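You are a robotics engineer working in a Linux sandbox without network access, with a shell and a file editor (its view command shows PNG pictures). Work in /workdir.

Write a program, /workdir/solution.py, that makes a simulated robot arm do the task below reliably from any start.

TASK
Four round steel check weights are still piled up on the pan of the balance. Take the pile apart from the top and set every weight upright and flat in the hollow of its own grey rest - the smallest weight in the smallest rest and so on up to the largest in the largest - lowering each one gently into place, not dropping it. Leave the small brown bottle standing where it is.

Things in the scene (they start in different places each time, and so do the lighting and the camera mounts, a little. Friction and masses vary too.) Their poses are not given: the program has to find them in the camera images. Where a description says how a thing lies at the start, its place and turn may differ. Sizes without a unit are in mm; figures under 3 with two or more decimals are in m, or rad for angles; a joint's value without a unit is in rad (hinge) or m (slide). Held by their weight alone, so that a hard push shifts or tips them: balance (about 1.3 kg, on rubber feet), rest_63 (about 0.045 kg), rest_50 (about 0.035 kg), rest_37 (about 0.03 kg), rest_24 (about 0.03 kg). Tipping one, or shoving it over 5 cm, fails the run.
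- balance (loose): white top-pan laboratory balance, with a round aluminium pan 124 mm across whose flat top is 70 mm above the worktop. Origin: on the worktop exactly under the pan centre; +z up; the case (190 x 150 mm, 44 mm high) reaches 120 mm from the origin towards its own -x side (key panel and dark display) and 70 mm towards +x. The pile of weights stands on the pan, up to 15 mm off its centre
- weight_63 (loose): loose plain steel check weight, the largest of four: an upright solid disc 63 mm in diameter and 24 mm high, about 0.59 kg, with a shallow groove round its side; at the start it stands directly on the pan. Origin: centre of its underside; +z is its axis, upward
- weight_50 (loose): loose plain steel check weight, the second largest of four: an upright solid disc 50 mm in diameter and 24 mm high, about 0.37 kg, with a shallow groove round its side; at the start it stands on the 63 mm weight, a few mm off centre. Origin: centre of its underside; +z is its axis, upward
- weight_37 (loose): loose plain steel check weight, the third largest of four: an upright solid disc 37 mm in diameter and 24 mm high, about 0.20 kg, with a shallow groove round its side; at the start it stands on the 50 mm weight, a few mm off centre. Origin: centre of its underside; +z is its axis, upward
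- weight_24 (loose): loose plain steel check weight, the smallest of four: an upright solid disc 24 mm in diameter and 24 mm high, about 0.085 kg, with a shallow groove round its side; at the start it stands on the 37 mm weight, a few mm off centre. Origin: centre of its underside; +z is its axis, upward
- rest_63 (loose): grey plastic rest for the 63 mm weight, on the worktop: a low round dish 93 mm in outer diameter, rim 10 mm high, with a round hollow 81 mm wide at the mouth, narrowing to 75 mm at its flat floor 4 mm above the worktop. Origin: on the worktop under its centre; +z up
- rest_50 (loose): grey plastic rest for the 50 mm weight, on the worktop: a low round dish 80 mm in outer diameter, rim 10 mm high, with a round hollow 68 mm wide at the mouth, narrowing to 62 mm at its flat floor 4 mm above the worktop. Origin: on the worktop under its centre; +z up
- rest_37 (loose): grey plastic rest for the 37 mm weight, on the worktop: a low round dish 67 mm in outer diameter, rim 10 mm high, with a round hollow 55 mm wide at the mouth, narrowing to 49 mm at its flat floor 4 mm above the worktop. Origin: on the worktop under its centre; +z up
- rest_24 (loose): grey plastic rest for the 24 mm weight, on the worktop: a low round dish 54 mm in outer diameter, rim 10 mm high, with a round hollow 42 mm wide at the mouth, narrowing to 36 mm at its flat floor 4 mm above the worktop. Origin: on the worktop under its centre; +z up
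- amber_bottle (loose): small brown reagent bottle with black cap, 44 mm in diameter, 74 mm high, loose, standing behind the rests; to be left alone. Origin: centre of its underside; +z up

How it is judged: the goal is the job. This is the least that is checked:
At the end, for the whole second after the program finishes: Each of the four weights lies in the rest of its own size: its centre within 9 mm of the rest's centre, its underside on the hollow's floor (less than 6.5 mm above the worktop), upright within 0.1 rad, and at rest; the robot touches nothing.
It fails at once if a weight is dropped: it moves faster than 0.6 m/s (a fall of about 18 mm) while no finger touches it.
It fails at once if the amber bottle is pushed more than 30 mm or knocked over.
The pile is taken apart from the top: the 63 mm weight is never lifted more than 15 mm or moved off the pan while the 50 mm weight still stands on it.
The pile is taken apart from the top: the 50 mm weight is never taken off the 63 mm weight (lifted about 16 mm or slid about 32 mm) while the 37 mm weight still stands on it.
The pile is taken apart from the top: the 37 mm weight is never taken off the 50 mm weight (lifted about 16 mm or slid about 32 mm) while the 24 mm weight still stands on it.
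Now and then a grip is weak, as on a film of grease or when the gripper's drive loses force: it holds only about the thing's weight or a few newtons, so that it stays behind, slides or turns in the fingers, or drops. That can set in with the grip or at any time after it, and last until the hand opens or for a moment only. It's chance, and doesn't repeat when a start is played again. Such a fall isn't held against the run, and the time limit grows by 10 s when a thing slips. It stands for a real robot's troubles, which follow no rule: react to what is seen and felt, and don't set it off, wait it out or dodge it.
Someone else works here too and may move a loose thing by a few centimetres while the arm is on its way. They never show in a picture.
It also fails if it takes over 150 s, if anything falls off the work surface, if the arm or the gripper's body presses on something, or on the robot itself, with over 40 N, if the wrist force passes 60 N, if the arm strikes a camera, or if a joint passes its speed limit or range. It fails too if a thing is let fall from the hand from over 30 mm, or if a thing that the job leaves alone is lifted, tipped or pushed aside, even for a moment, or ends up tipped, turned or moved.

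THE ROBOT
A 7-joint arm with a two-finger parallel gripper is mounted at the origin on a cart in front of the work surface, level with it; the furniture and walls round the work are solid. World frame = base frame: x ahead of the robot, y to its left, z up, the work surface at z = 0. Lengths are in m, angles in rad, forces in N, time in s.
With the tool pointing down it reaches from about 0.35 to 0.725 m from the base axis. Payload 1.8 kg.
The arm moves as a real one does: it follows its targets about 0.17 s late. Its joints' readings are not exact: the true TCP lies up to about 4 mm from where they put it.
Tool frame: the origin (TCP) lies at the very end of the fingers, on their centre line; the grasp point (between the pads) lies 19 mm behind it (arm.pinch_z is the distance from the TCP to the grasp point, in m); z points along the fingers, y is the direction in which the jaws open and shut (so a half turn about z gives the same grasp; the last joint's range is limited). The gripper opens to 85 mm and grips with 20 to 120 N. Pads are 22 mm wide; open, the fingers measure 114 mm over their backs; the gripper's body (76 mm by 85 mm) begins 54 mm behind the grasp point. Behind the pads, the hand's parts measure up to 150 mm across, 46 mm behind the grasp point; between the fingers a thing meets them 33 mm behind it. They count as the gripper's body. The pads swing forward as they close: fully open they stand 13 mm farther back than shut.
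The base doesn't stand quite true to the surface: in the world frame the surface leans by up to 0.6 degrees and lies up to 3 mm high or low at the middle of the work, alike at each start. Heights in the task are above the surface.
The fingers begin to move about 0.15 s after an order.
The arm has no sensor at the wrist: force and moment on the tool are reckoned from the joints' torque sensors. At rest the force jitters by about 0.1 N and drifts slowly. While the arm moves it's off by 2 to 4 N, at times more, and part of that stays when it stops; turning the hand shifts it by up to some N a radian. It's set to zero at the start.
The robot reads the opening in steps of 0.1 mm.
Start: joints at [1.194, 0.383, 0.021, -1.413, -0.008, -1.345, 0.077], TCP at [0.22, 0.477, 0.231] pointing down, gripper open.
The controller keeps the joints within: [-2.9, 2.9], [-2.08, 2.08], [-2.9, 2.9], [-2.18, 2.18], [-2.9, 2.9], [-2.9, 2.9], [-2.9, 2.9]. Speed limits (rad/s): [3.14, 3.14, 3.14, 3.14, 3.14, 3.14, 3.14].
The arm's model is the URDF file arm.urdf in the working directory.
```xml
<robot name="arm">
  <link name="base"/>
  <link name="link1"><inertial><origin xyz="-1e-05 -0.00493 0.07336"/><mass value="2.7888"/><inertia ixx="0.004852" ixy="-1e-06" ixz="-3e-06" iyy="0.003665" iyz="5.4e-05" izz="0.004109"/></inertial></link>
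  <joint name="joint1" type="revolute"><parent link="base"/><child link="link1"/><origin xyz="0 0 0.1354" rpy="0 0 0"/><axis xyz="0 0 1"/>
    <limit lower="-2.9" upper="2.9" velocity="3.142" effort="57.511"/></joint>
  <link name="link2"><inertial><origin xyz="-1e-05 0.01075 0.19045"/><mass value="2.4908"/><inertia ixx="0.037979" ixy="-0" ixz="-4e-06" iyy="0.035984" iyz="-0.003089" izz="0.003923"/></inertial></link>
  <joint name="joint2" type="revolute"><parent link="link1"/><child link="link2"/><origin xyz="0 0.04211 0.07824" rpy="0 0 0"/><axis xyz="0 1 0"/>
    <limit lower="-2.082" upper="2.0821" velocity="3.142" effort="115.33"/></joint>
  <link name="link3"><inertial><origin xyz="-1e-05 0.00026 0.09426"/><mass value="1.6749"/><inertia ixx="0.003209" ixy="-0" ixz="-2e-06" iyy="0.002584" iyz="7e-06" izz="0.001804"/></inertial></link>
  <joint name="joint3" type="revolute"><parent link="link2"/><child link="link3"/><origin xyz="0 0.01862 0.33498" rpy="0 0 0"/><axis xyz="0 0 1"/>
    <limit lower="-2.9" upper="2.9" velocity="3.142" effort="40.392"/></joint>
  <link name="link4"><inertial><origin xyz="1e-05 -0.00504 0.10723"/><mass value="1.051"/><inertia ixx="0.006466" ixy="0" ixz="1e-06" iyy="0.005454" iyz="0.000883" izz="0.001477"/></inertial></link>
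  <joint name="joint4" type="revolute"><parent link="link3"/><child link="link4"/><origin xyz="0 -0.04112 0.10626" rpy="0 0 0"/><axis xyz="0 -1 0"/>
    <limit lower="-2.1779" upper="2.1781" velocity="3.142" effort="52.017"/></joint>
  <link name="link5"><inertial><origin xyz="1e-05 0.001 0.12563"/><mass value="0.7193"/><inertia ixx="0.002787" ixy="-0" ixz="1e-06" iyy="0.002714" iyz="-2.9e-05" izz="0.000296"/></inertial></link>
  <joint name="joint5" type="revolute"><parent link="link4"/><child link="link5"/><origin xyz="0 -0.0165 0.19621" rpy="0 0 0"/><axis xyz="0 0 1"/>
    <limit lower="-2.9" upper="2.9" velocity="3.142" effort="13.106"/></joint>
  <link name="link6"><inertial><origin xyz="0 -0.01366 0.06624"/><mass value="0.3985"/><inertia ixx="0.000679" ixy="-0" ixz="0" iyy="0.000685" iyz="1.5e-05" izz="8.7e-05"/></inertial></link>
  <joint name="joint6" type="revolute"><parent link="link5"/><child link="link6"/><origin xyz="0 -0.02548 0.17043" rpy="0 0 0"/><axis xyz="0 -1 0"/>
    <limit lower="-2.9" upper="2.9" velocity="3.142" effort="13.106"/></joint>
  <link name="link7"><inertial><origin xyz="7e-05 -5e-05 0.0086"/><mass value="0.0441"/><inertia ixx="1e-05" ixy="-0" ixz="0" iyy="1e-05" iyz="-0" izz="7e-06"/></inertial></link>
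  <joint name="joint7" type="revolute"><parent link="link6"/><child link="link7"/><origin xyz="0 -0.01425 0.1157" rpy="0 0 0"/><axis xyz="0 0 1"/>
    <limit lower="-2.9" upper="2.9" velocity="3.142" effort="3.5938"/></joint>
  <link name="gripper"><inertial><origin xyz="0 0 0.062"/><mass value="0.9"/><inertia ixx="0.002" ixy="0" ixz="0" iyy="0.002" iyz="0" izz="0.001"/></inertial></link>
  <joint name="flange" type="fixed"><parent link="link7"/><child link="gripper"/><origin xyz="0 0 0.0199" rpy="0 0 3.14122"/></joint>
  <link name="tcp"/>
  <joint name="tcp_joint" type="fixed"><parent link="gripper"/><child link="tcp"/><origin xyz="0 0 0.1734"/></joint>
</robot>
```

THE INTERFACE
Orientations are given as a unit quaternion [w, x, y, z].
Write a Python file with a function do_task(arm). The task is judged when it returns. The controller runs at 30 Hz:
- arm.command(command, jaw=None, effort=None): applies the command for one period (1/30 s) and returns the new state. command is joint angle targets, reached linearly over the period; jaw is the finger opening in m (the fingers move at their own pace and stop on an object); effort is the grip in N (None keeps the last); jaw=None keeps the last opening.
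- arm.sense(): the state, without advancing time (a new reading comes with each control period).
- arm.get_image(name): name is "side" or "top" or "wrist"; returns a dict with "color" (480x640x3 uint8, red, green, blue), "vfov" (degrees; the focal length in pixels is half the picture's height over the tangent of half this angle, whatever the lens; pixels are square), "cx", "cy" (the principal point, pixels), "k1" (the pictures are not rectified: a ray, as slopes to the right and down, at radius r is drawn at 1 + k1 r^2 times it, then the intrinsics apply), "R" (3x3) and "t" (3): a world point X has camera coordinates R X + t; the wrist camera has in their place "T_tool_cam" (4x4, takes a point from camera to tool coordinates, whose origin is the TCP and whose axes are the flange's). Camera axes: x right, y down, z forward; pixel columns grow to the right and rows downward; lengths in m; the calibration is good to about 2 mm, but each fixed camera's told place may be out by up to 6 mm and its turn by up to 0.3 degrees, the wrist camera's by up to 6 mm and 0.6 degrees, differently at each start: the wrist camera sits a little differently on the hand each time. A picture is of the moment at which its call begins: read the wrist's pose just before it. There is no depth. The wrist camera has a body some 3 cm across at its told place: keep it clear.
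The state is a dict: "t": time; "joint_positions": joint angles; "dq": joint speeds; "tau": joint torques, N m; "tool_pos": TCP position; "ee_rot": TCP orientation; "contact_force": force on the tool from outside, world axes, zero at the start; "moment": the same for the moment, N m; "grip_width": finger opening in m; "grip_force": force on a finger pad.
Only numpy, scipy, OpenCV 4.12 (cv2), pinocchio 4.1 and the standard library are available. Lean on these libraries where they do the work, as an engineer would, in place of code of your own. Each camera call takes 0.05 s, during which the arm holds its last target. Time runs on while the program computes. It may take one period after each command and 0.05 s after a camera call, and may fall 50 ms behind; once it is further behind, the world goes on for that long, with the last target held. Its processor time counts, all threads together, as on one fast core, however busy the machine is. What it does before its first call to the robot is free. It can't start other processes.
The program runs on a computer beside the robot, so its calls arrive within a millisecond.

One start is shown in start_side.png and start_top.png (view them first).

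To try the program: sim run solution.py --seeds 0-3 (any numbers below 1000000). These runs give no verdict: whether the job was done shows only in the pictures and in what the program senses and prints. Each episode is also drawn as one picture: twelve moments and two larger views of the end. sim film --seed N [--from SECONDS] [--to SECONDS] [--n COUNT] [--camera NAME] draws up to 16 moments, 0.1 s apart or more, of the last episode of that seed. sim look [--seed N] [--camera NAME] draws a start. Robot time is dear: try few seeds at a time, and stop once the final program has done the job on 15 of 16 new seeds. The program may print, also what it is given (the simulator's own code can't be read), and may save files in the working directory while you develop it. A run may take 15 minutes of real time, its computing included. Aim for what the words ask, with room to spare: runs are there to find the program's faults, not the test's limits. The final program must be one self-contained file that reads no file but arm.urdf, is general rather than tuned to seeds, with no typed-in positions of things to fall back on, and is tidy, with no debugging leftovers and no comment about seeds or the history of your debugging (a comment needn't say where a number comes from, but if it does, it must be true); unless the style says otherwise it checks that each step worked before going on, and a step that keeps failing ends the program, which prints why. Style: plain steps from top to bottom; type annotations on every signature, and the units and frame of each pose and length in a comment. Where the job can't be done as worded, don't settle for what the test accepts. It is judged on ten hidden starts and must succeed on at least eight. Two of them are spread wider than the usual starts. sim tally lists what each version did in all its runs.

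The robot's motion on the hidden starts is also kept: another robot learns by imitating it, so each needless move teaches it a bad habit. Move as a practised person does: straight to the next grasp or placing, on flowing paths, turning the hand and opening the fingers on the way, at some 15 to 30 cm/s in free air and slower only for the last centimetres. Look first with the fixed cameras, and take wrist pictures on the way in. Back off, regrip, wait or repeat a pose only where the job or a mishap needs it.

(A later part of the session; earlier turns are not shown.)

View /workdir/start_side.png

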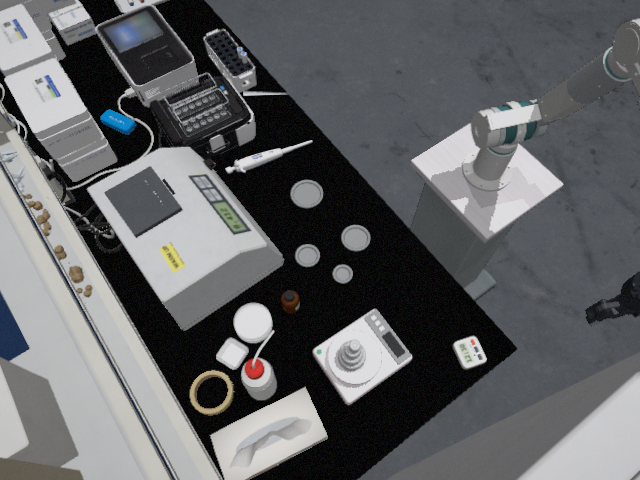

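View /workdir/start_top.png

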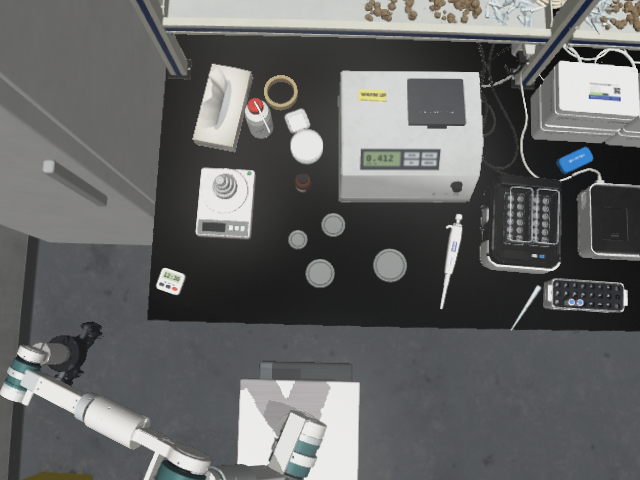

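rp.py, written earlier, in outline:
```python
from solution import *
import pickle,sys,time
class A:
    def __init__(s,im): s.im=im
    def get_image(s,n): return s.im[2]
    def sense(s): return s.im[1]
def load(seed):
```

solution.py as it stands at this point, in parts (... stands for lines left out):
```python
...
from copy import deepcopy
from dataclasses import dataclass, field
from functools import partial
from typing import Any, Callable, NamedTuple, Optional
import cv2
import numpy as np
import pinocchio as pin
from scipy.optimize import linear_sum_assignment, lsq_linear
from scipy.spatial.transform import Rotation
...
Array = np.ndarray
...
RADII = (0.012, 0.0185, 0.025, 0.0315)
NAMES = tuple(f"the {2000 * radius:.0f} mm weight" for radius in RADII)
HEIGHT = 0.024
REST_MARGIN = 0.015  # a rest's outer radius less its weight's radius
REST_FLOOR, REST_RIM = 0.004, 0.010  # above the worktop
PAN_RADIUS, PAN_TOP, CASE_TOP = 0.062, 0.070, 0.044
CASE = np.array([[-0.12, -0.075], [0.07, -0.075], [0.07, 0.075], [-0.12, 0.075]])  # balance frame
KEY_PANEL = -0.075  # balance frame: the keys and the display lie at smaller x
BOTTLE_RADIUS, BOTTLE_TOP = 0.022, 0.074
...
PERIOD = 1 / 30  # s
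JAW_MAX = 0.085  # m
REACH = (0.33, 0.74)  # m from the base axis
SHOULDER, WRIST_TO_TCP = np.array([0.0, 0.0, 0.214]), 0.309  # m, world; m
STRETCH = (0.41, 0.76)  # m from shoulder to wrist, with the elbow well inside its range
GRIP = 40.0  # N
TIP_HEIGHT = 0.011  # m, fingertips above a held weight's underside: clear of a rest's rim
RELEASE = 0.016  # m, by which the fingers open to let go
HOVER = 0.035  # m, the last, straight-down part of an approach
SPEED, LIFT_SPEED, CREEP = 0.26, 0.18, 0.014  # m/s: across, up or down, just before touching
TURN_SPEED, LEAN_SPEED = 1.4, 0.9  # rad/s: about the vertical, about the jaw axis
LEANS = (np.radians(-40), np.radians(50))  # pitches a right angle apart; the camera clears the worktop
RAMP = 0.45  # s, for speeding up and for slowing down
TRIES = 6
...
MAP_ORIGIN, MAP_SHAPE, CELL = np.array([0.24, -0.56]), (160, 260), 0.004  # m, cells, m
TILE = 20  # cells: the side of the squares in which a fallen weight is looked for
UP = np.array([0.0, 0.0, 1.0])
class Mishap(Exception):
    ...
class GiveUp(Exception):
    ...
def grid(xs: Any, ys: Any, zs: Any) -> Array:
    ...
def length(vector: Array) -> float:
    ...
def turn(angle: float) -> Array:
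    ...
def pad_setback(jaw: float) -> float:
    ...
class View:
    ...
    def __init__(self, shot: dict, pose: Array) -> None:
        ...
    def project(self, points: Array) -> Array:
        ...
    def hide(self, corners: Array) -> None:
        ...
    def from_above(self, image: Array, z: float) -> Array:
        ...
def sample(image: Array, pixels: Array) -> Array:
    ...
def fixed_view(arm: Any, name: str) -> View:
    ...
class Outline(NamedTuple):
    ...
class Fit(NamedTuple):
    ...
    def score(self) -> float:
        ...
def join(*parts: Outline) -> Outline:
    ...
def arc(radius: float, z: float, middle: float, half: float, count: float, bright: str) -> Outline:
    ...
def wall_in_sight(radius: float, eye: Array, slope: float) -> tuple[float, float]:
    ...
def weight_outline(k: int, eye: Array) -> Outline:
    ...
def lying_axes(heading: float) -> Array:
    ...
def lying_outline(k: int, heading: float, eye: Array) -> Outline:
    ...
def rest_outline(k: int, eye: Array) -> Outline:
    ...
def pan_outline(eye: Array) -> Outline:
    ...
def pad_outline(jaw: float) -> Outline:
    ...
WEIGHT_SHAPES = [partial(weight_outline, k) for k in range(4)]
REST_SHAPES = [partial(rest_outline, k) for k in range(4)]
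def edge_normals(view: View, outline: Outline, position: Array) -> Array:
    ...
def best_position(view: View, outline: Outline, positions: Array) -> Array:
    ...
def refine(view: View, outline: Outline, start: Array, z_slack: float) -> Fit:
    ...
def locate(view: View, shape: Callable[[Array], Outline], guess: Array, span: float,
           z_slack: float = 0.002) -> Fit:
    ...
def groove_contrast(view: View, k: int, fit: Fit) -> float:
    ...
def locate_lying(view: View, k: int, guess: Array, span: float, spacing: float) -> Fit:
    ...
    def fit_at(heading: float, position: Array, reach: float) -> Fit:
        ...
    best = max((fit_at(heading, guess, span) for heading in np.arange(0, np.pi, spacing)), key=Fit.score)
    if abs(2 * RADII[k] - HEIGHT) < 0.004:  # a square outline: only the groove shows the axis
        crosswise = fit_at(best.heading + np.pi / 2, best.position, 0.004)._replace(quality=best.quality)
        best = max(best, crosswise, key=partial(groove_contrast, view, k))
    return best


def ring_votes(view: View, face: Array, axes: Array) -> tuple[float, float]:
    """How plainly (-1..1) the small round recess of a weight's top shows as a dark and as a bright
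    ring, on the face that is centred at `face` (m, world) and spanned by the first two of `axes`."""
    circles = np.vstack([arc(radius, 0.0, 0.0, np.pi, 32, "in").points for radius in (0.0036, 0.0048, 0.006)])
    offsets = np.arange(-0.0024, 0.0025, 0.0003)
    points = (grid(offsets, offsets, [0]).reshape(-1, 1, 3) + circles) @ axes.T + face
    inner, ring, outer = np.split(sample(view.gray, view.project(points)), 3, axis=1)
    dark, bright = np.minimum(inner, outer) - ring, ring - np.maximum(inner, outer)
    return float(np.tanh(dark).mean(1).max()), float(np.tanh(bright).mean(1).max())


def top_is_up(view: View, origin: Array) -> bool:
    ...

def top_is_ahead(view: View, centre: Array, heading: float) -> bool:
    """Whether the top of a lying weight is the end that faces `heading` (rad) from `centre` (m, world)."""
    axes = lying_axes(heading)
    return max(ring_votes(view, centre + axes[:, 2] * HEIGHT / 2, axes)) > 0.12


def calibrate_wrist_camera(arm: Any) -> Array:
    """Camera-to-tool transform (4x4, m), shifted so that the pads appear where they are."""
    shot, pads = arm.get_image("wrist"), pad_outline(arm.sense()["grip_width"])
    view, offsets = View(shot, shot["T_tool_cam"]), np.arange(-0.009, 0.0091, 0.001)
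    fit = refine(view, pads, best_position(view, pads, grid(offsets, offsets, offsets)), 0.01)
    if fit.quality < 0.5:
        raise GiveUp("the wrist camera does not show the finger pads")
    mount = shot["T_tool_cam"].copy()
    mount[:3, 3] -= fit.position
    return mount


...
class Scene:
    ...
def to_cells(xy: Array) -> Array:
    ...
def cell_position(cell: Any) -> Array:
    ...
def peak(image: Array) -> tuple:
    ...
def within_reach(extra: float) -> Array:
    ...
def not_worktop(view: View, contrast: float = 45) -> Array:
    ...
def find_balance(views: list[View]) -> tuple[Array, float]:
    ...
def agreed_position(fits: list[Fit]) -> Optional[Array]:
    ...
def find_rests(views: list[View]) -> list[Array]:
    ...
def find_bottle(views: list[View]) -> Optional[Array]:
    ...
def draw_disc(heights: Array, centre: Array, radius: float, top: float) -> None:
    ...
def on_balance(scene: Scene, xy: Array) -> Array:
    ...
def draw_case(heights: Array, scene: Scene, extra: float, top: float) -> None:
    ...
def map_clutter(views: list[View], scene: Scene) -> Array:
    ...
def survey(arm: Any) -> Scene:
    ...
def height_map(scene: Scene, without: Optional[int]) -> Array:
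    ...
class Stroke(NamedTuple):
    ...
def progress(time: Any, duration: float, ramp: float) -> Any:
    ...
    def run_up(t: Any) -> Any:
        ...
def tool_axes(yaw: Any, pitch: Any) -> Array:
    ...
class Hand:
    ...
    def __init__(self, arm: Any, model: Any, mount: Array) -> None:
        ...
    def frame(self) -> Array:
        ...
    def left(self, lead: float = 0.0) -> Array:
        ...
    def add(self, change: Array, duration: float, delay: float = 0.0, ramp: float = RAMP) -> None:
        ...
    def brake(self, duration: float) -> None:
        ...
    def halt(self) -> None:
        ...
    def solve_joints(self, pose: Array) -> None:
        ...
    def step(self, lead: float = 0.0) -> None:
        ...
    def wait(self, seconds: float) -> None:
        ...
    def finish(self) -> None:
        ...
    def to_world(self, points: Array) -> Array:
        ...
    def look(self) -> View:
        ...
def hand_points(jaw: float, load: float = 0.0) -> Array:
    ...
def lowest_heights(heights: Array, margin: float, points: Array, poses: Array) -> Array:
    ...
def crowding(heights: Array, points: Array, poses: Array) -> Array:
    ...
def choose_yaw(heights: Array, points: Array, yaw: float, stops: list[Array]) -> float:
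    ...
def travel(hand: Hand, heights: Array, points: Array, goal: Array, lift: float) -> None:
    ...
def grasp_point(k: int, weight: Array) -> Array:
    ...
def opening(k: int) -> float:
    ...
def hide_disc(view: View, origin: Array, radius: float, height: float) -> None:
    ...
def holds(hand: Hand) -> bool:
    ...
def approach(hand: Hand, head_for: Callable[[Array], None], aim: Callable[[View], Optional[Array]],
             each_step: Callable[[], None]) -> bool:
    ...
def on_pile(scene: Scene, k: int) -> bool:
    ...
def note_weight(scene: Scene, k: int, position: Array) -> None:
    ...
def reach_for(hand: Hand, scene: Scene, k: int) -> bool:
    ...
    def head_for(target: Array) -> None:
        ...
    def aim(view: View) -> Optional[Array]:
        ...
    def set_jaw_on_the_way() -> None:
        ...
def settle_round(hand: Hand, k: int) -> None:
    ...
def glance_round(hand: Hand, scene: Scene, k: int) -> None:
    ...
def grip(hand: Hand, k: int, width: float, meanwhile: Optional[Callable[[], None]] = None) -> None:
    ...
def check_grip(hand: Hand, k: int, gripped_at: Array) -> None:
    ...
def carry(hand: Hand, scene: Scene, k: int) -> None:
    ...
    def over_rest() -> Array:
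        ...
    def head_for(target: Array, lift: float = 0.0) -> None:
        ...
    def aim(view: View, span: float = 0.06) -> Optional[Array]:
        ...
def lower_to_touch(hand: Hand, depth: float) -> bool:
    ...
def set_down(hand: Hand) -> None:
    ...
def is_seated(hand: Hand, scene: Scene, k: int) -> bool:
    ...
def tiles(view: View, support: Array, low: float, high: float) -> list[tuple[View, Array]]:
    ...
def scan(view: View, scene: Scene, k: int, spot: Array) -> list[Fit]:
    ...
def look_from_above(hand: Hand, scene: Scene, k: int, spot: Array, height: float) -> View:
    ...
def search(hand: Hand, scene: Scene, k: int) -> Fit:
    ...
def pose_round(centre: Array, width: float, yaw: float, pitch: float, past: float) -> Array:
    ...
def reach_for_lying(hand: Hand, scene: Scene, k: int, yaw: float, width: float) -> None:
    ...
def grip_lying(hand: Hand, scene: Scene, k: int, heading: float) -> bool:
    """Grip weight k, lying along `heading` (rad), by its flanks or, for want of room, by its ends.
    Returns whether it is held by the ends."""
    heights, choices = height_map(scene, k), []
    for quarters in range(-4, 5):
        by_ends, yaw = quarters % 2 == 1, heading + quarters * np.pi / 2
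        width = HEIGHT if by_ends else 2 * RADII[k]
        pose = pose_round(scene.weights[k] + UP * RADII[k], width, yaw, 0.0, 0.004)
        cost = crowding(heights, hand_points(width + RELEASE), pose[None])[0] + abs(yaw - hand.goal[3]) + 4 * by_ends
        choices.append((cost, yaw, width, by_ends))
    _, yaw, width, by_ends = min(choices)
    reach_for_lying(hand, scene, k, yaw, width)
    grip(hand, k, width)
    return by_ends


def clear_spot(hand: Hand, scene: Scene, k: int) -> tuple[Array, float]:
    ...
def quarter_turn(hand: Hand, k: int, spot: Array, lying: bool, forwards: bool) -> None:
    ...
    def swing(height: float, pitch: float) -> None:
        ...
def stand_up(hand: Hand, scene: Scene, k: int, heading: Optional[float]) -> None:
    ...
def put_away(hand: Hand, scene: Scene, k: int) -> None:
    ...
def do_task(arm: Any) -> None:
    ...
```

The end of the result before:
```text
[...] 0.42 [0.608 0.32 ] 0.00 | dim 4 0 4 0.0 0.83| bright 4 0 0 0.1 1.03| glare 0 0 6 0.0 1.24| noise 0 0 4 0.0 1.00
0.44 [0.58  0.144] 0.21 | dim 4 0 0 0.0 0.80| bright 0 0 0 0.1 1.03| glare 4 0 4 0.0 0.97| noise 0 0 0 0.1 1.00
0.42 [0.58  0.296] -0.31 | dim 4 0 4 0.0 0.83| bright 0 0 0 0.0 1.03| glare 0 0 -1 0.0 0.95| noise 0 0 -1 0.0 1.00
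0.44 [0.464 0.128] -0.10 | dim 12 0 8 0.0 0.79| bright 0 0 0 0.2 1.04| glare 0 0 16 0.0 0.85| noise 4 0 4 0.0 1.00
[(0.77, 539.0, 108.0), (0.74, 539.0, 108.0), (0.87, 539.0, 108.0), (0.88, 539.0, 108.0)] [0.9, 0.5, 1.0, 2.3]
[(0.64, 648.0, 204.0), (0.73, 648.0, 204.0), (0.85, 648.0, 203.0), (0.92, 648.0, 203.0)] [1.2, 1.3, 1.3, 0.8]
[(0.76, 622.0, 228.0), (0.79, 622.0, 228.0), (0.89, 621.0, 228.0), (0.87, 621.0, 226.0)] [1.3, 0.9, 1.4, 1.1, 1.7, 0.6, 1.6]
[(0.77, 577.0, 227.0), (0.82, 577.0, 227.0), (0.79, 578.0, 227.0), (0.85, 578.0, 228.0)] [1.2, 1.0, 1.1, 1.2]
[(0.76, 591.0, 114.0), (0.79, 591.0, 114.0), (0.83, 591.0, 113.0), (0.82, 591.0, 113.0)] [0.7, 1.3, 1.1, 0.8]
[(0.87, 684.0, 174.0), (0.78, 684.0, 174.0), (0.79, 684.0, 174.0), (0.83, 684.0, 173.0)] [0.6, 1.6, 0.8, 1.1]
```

```bash
cd /workdir; cat > i2.txt <<'E'

_rf=reach_for; _qt=quarter_turn; _seen=set(); _gl=grip_lying
def reach_for(hand,scene,k):
    r=_rf(hand,scene,k)
    if k in(1,3) and k not in _seen: _seen.add(k); print('pretend inverted',k); return False
    return r
def quarter_turn(hand,k,spot,lying,forwards):
    _qt(hand,k,spot,lying,forwards); print('quarter',k,lying,forwards,round(hand.state['t'],1),spot.round(3))
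    if k==1 and 'x' not in _seen: _seen.add('x'); raise Mishap('pretend')
def grip_lying(*a):
    r=_gl(*a); print('by_ends',r); return r
E
(sed 's/+ 4 \* by_ends/- 4 * by_ends/' solution.py; echo VERB=0; cat wrap.txt i2.txt) > dev.py; sim run dev.py --seeds 24-24
```

```text
seed 24: ran (120.51 s, 0.82 s of it while the program computed)
  peaks (forces smoothed over 0.04 s; joint_speed as a share of its limit): {'wrist_N': 9.56, 'joint_speed': 0.69}; upsets: ['rest_63 was moved 35 mm at 2.8 s']
  printed:
    At 8.0 s the 24 mm weight stands in its rest, 0.8 mm off centre.
    pretend inverted 1
    quarter 1 False True 21.2 [ 0.52  -0.22   0.001]
    At 21.2 s pretend.
    by_ends True
    quarter 1 True False 40.5 [ 0.522 -0.22   0.003]
    At 42.8 s the 37 mm weight is not right side up.
    quarter 1 False True 52.8 [ 0.52  -0.22   0.004]
    quarter 1 True True 60.4 [ 0.52  -0.22   0.004]
    At 66.0 s the 37 mm weight stands in its rest, 1.5 mm off centre.
    At 71.8 s the 50 mm weight stands in its rest, 1.1 mm off centre.
    pretend inverted 3
    quarter 3 False True 84.0 [ 0.38   0.22  -0.003]
    quarter 3 True True 91.0 [ 0.38   0.22  -0.003]
    At 94.0 s the 63 mm weight is not right side up.
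    quarter 3 False True 104.2 [ 0.38   0.22  -0.001]
    quarter 3 True True 111.7 [ 0.38   0.22  -0.001]
    At 118.3 s the 63 mm weight stands in its rest, 1.2 mm off centre.
    All four weights stand in their rests.
seed 24 drawn, picture: /workdir/pics/film_37_24.png
1 run
```

```bash
cd /workdir; mv runs/tmp.pkl runs/24j.pkl; cat > t18.py <<'E'
from rp import *
R,look=load('24j'); i=max(i for i,(n,st,r) in enumerate(R['im']) if n=='wrist' and st['t']<39); h,v=look(i); yaw=h.goal[3]
f=locate(v,partial(lying_outline,1,yaw),np.array([.52,-.22,0]),.012); ax=lying_axes(yaw); c=f.position+UP*RADII[1]+ax[:,2]*.012
print(f,ring_votes(v,c,ax)); u=v.project(c).astype(int)
cv2.imwrite('pics/w.png',cv2.resize(v.color[u[1]-50:u[1]+70,u[0]-70:u[0]+70,::-1],None,fx=5,fy=5,interpolation=cv2.INTER_CUBIC))
E
python3 t18.py
```

View /workdir/pics/w.png

```text
Fit(position=array([ 0.5, -0.2,  0. ]), quality=0.8103448275862069, seen=1.0, heading=None) (-0.3095787465572357, -0.12639935314655304)
```

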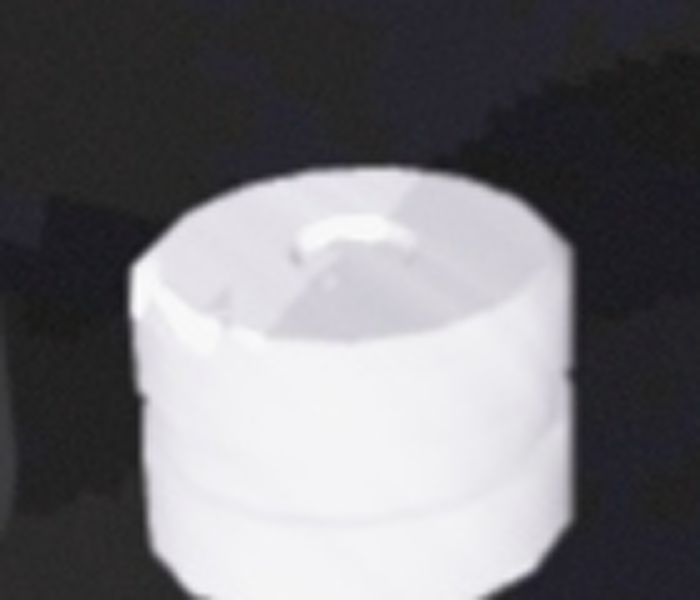

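```bash
cd /workdir; python3 - <<'E'
s=open('solution.py').read()
i=s.index('def ring_votes'); j=s.index('def calibrate_wrist')
s=s[:i]+'''def shades_at_recess(view: View, face: Array, axes: Array, half: float, width: float) -> list[Array]:
    """Grey levels inside, on and outside (by `width`, m) an arc of half-angle `half` (rad) along the
    edge of the small round recess in a weight's top. The face is centred near `face` (m, world) and
    spanned by the first two of `axes`; there is one row for each centre tried."""
    arcs = np.vstack([arc(0.0048 + step, 0.0, 0.0, half, 32, "in").points for step in (-width, 0, width)])
    offsets = np.arange(-0.0024, 0.0025, 0.0003)
    points = (grid(offsets, offsets, [0]).reshape(-1, 1, 3) + arcs) @ axes.T + face
    return np.split(sample(view.gray, view.project(points)), 3, axis=1)


def top_is_up(view: View, origin: Array) -> bool:
    """Whether the weight that stands at `origin` (m, world) shows the recess, as a dark ring."""
    inner, edge, outer = shades_at_recess(view, origin + UP * HEIGHT, np.eye(3), np.pi, 0.0012)
    return bool(np.tanh(np.minimum(inner, outer) - edge).mean(1).max() > 0.26)


def top_is_ahead(view: View, centre: Array, heading: float) -> bool:
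    """Whether a lying weight shows the recess, as a bright crescent, on the end that faces `heading`
    (rad) from its `centre` (m, world)."""
    axes = lying_axes(heading)
    inner, edge, outer = shades_at_recess(view, centre + axes[:, 2] * HEIGHT / 2, axes, 1.0, 0.0025)
    return bool(np.median(edge - np.maximum(inner, outer), axis=1).max() > 2.0)


'''+s[j:]
open('solution.py','w').write(s)
E
cat > t18.py <<'E'
from rp import *
for seed,k,t,g,truth in(('24j',1,39,(.52,-.22,0),1),('22i',0,28.05,(.52,-.141,0),1),('23i',0,18.4,(.442,-.161,0),0),('24i',3,94.4,(.561,.36,0),0)):
    R,look=load(seed); i=max(i for i,(n,st,r) in enumerate(R['im']) if n=='wrist' and st['t']<t); h,v=look(i); yaw=h.goal[3]
    f=locate(v,partial(lying_outline,k,yaw),np.array(g),.012); ax=lying_axes(yaw); c=f.position+UP*RADII[k]
    a,e,b=shades_at_recess(v,c+ax[:,2]*.012,ax,1.,.0025); print(truth,top_is_ahead(v,c,yaw),np.median(e-np.maximum(a,b),axis=1).max())
E
python3 t18.py; python3 - <<'E'
import ast
t=ast.parse(open('/workdir/solution.py').read())
names={n.id for n in ast.walk(t) if isinstance(n,ast.Name) and isinstance(n.ctx,ast.Load)}|{n.attr for n in ast.walk(t) if isinstance(n,ast.Attribute)}
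for n in ast.walk(t):
    if isinstance(n,ast.FunctionDef):
        if n.returns is None or any(a.annotation is None and a.arg!='self' for a in n.args.args): print('ann',n.name)
        if n.name not in names: print('unused',n.name)
    if isinstance(n,ast.Name) and isinstance(n.ctx,ast.Store) and n.id not in names: print('unused var',n.id)
    if isinstance(n,ast.Lambda): print('lambda',n.lineno)
E
sim run solution.py --seeds 1000-1003
```

```text
1 True 13.174072
1 True 32.997124
0 False 0.6264801
0 False -0.3484726
unused do_task
unused __init__
unused __init__
unused var _
unused var _
unused var _
unused var _
unused var _
seed 1000: ran (32.57 s, 0.46 s of it while the program computed)
  peaks (forces smoothed over 0.04 s; joint_speed as a share of its limit): {'wrist_N': 6.69, 'joint_speed': 0.31}; upsets: ['rest_63 was moved 30 mm at 5.3 s']
  printed:
    At 7.7 s the 24 mm weight stands in its rest, 0.9 mm off centre.
    At 14.9 s the 37 mm weight stands in its rest, 1.5 mm off centre.
    At 22.9 s the 50 mm weight stands in its rest, 1.3 mm off centre.
    At 30.6 s the 63 mm weight stands in its rest, 1.0 mm off centre.
    All four weights stand in their rests.
seed 1001: ran (37.04 s, 0.54 s of it while the program computed)
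  peaks (forces smoothed over 0.04 s; joint_speed as a share of its limit): {'wrist_N': 9.27, 'joint_speed': 0.54}; upsets: ['rest_63 was moved 31 mm at 17.2 s']
  printed:
    At 7.6 s the 24 mm weight stands in its rest, 0.9 mm off centre.
    At 13.3 s the 37 mm weight stands in its rest, 1.0 mm off centre.
    At 19.0 s the 50 mm weight stands in its rest, 0.6 mm off centre.
    At 25.2 s the 63 mm weight is not seated in its rest.
    At 35.0 s the 63 mm weight stands in its rest, 1.5 mm off centre.
    All four weights stand in their rests.
seed 1002: ran (32.46 s, 0.42 s of it while the program computed)
  peaks (forces smoothed over 0.04 s; joint_speed as a share of its limit): {'wrist_N': 7.83, 'joint_speed': 0.19}
  printed:
    At 8.6 s the 24 mm weight stands in its rest, 0.5 mm off centre.
    At 16.6 s the 37 mm weight stands in its rest, 1.4 mm off centre.
    At 23.9 s the 50 mm weight stands in its rest, 0.8 mm off centre.
    At 30.4 s the 63 mm weight stands in its rest, 0.4 mm off centre.
    All four weights stand in their rests.
seed 1003: ran (34.58 s, 0.39 s of it while the program computed)
  peaks (forces smoothed over 0.04 s; joint_speed as a share of its limit): {'wrist_N': 8.93, 'joint_speed': 0.34}; upsets: ['rest_63 was moved 34 mm at 5.1 s']
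  printed:
    At 8.1 s the 24 mm weight stands in its rest, 0.4 mm off centre.
    At 15.3 s the 37 mm weight stands in its rest, 0.7 mm off centre.
    At 24.6 s the 50 mm weight stands in its rest, 1.1 mm off centre.
    At 32.6 s the 63 mm weight stands in its rest, 0.4 mm off centre.
    All four weights stand in their rests.
seed 1000 drawn, picture: /workdir/pics/film_41_1000.png
seed 1001 drawn, picture: /workdir/pics/film_41_1001.png
seed 1002 drawn, picture: /workdir/pics/film_41_1002.png
seed 1003 drawn, picture: /workdir/pics/film_41_1003.png
4 run
```

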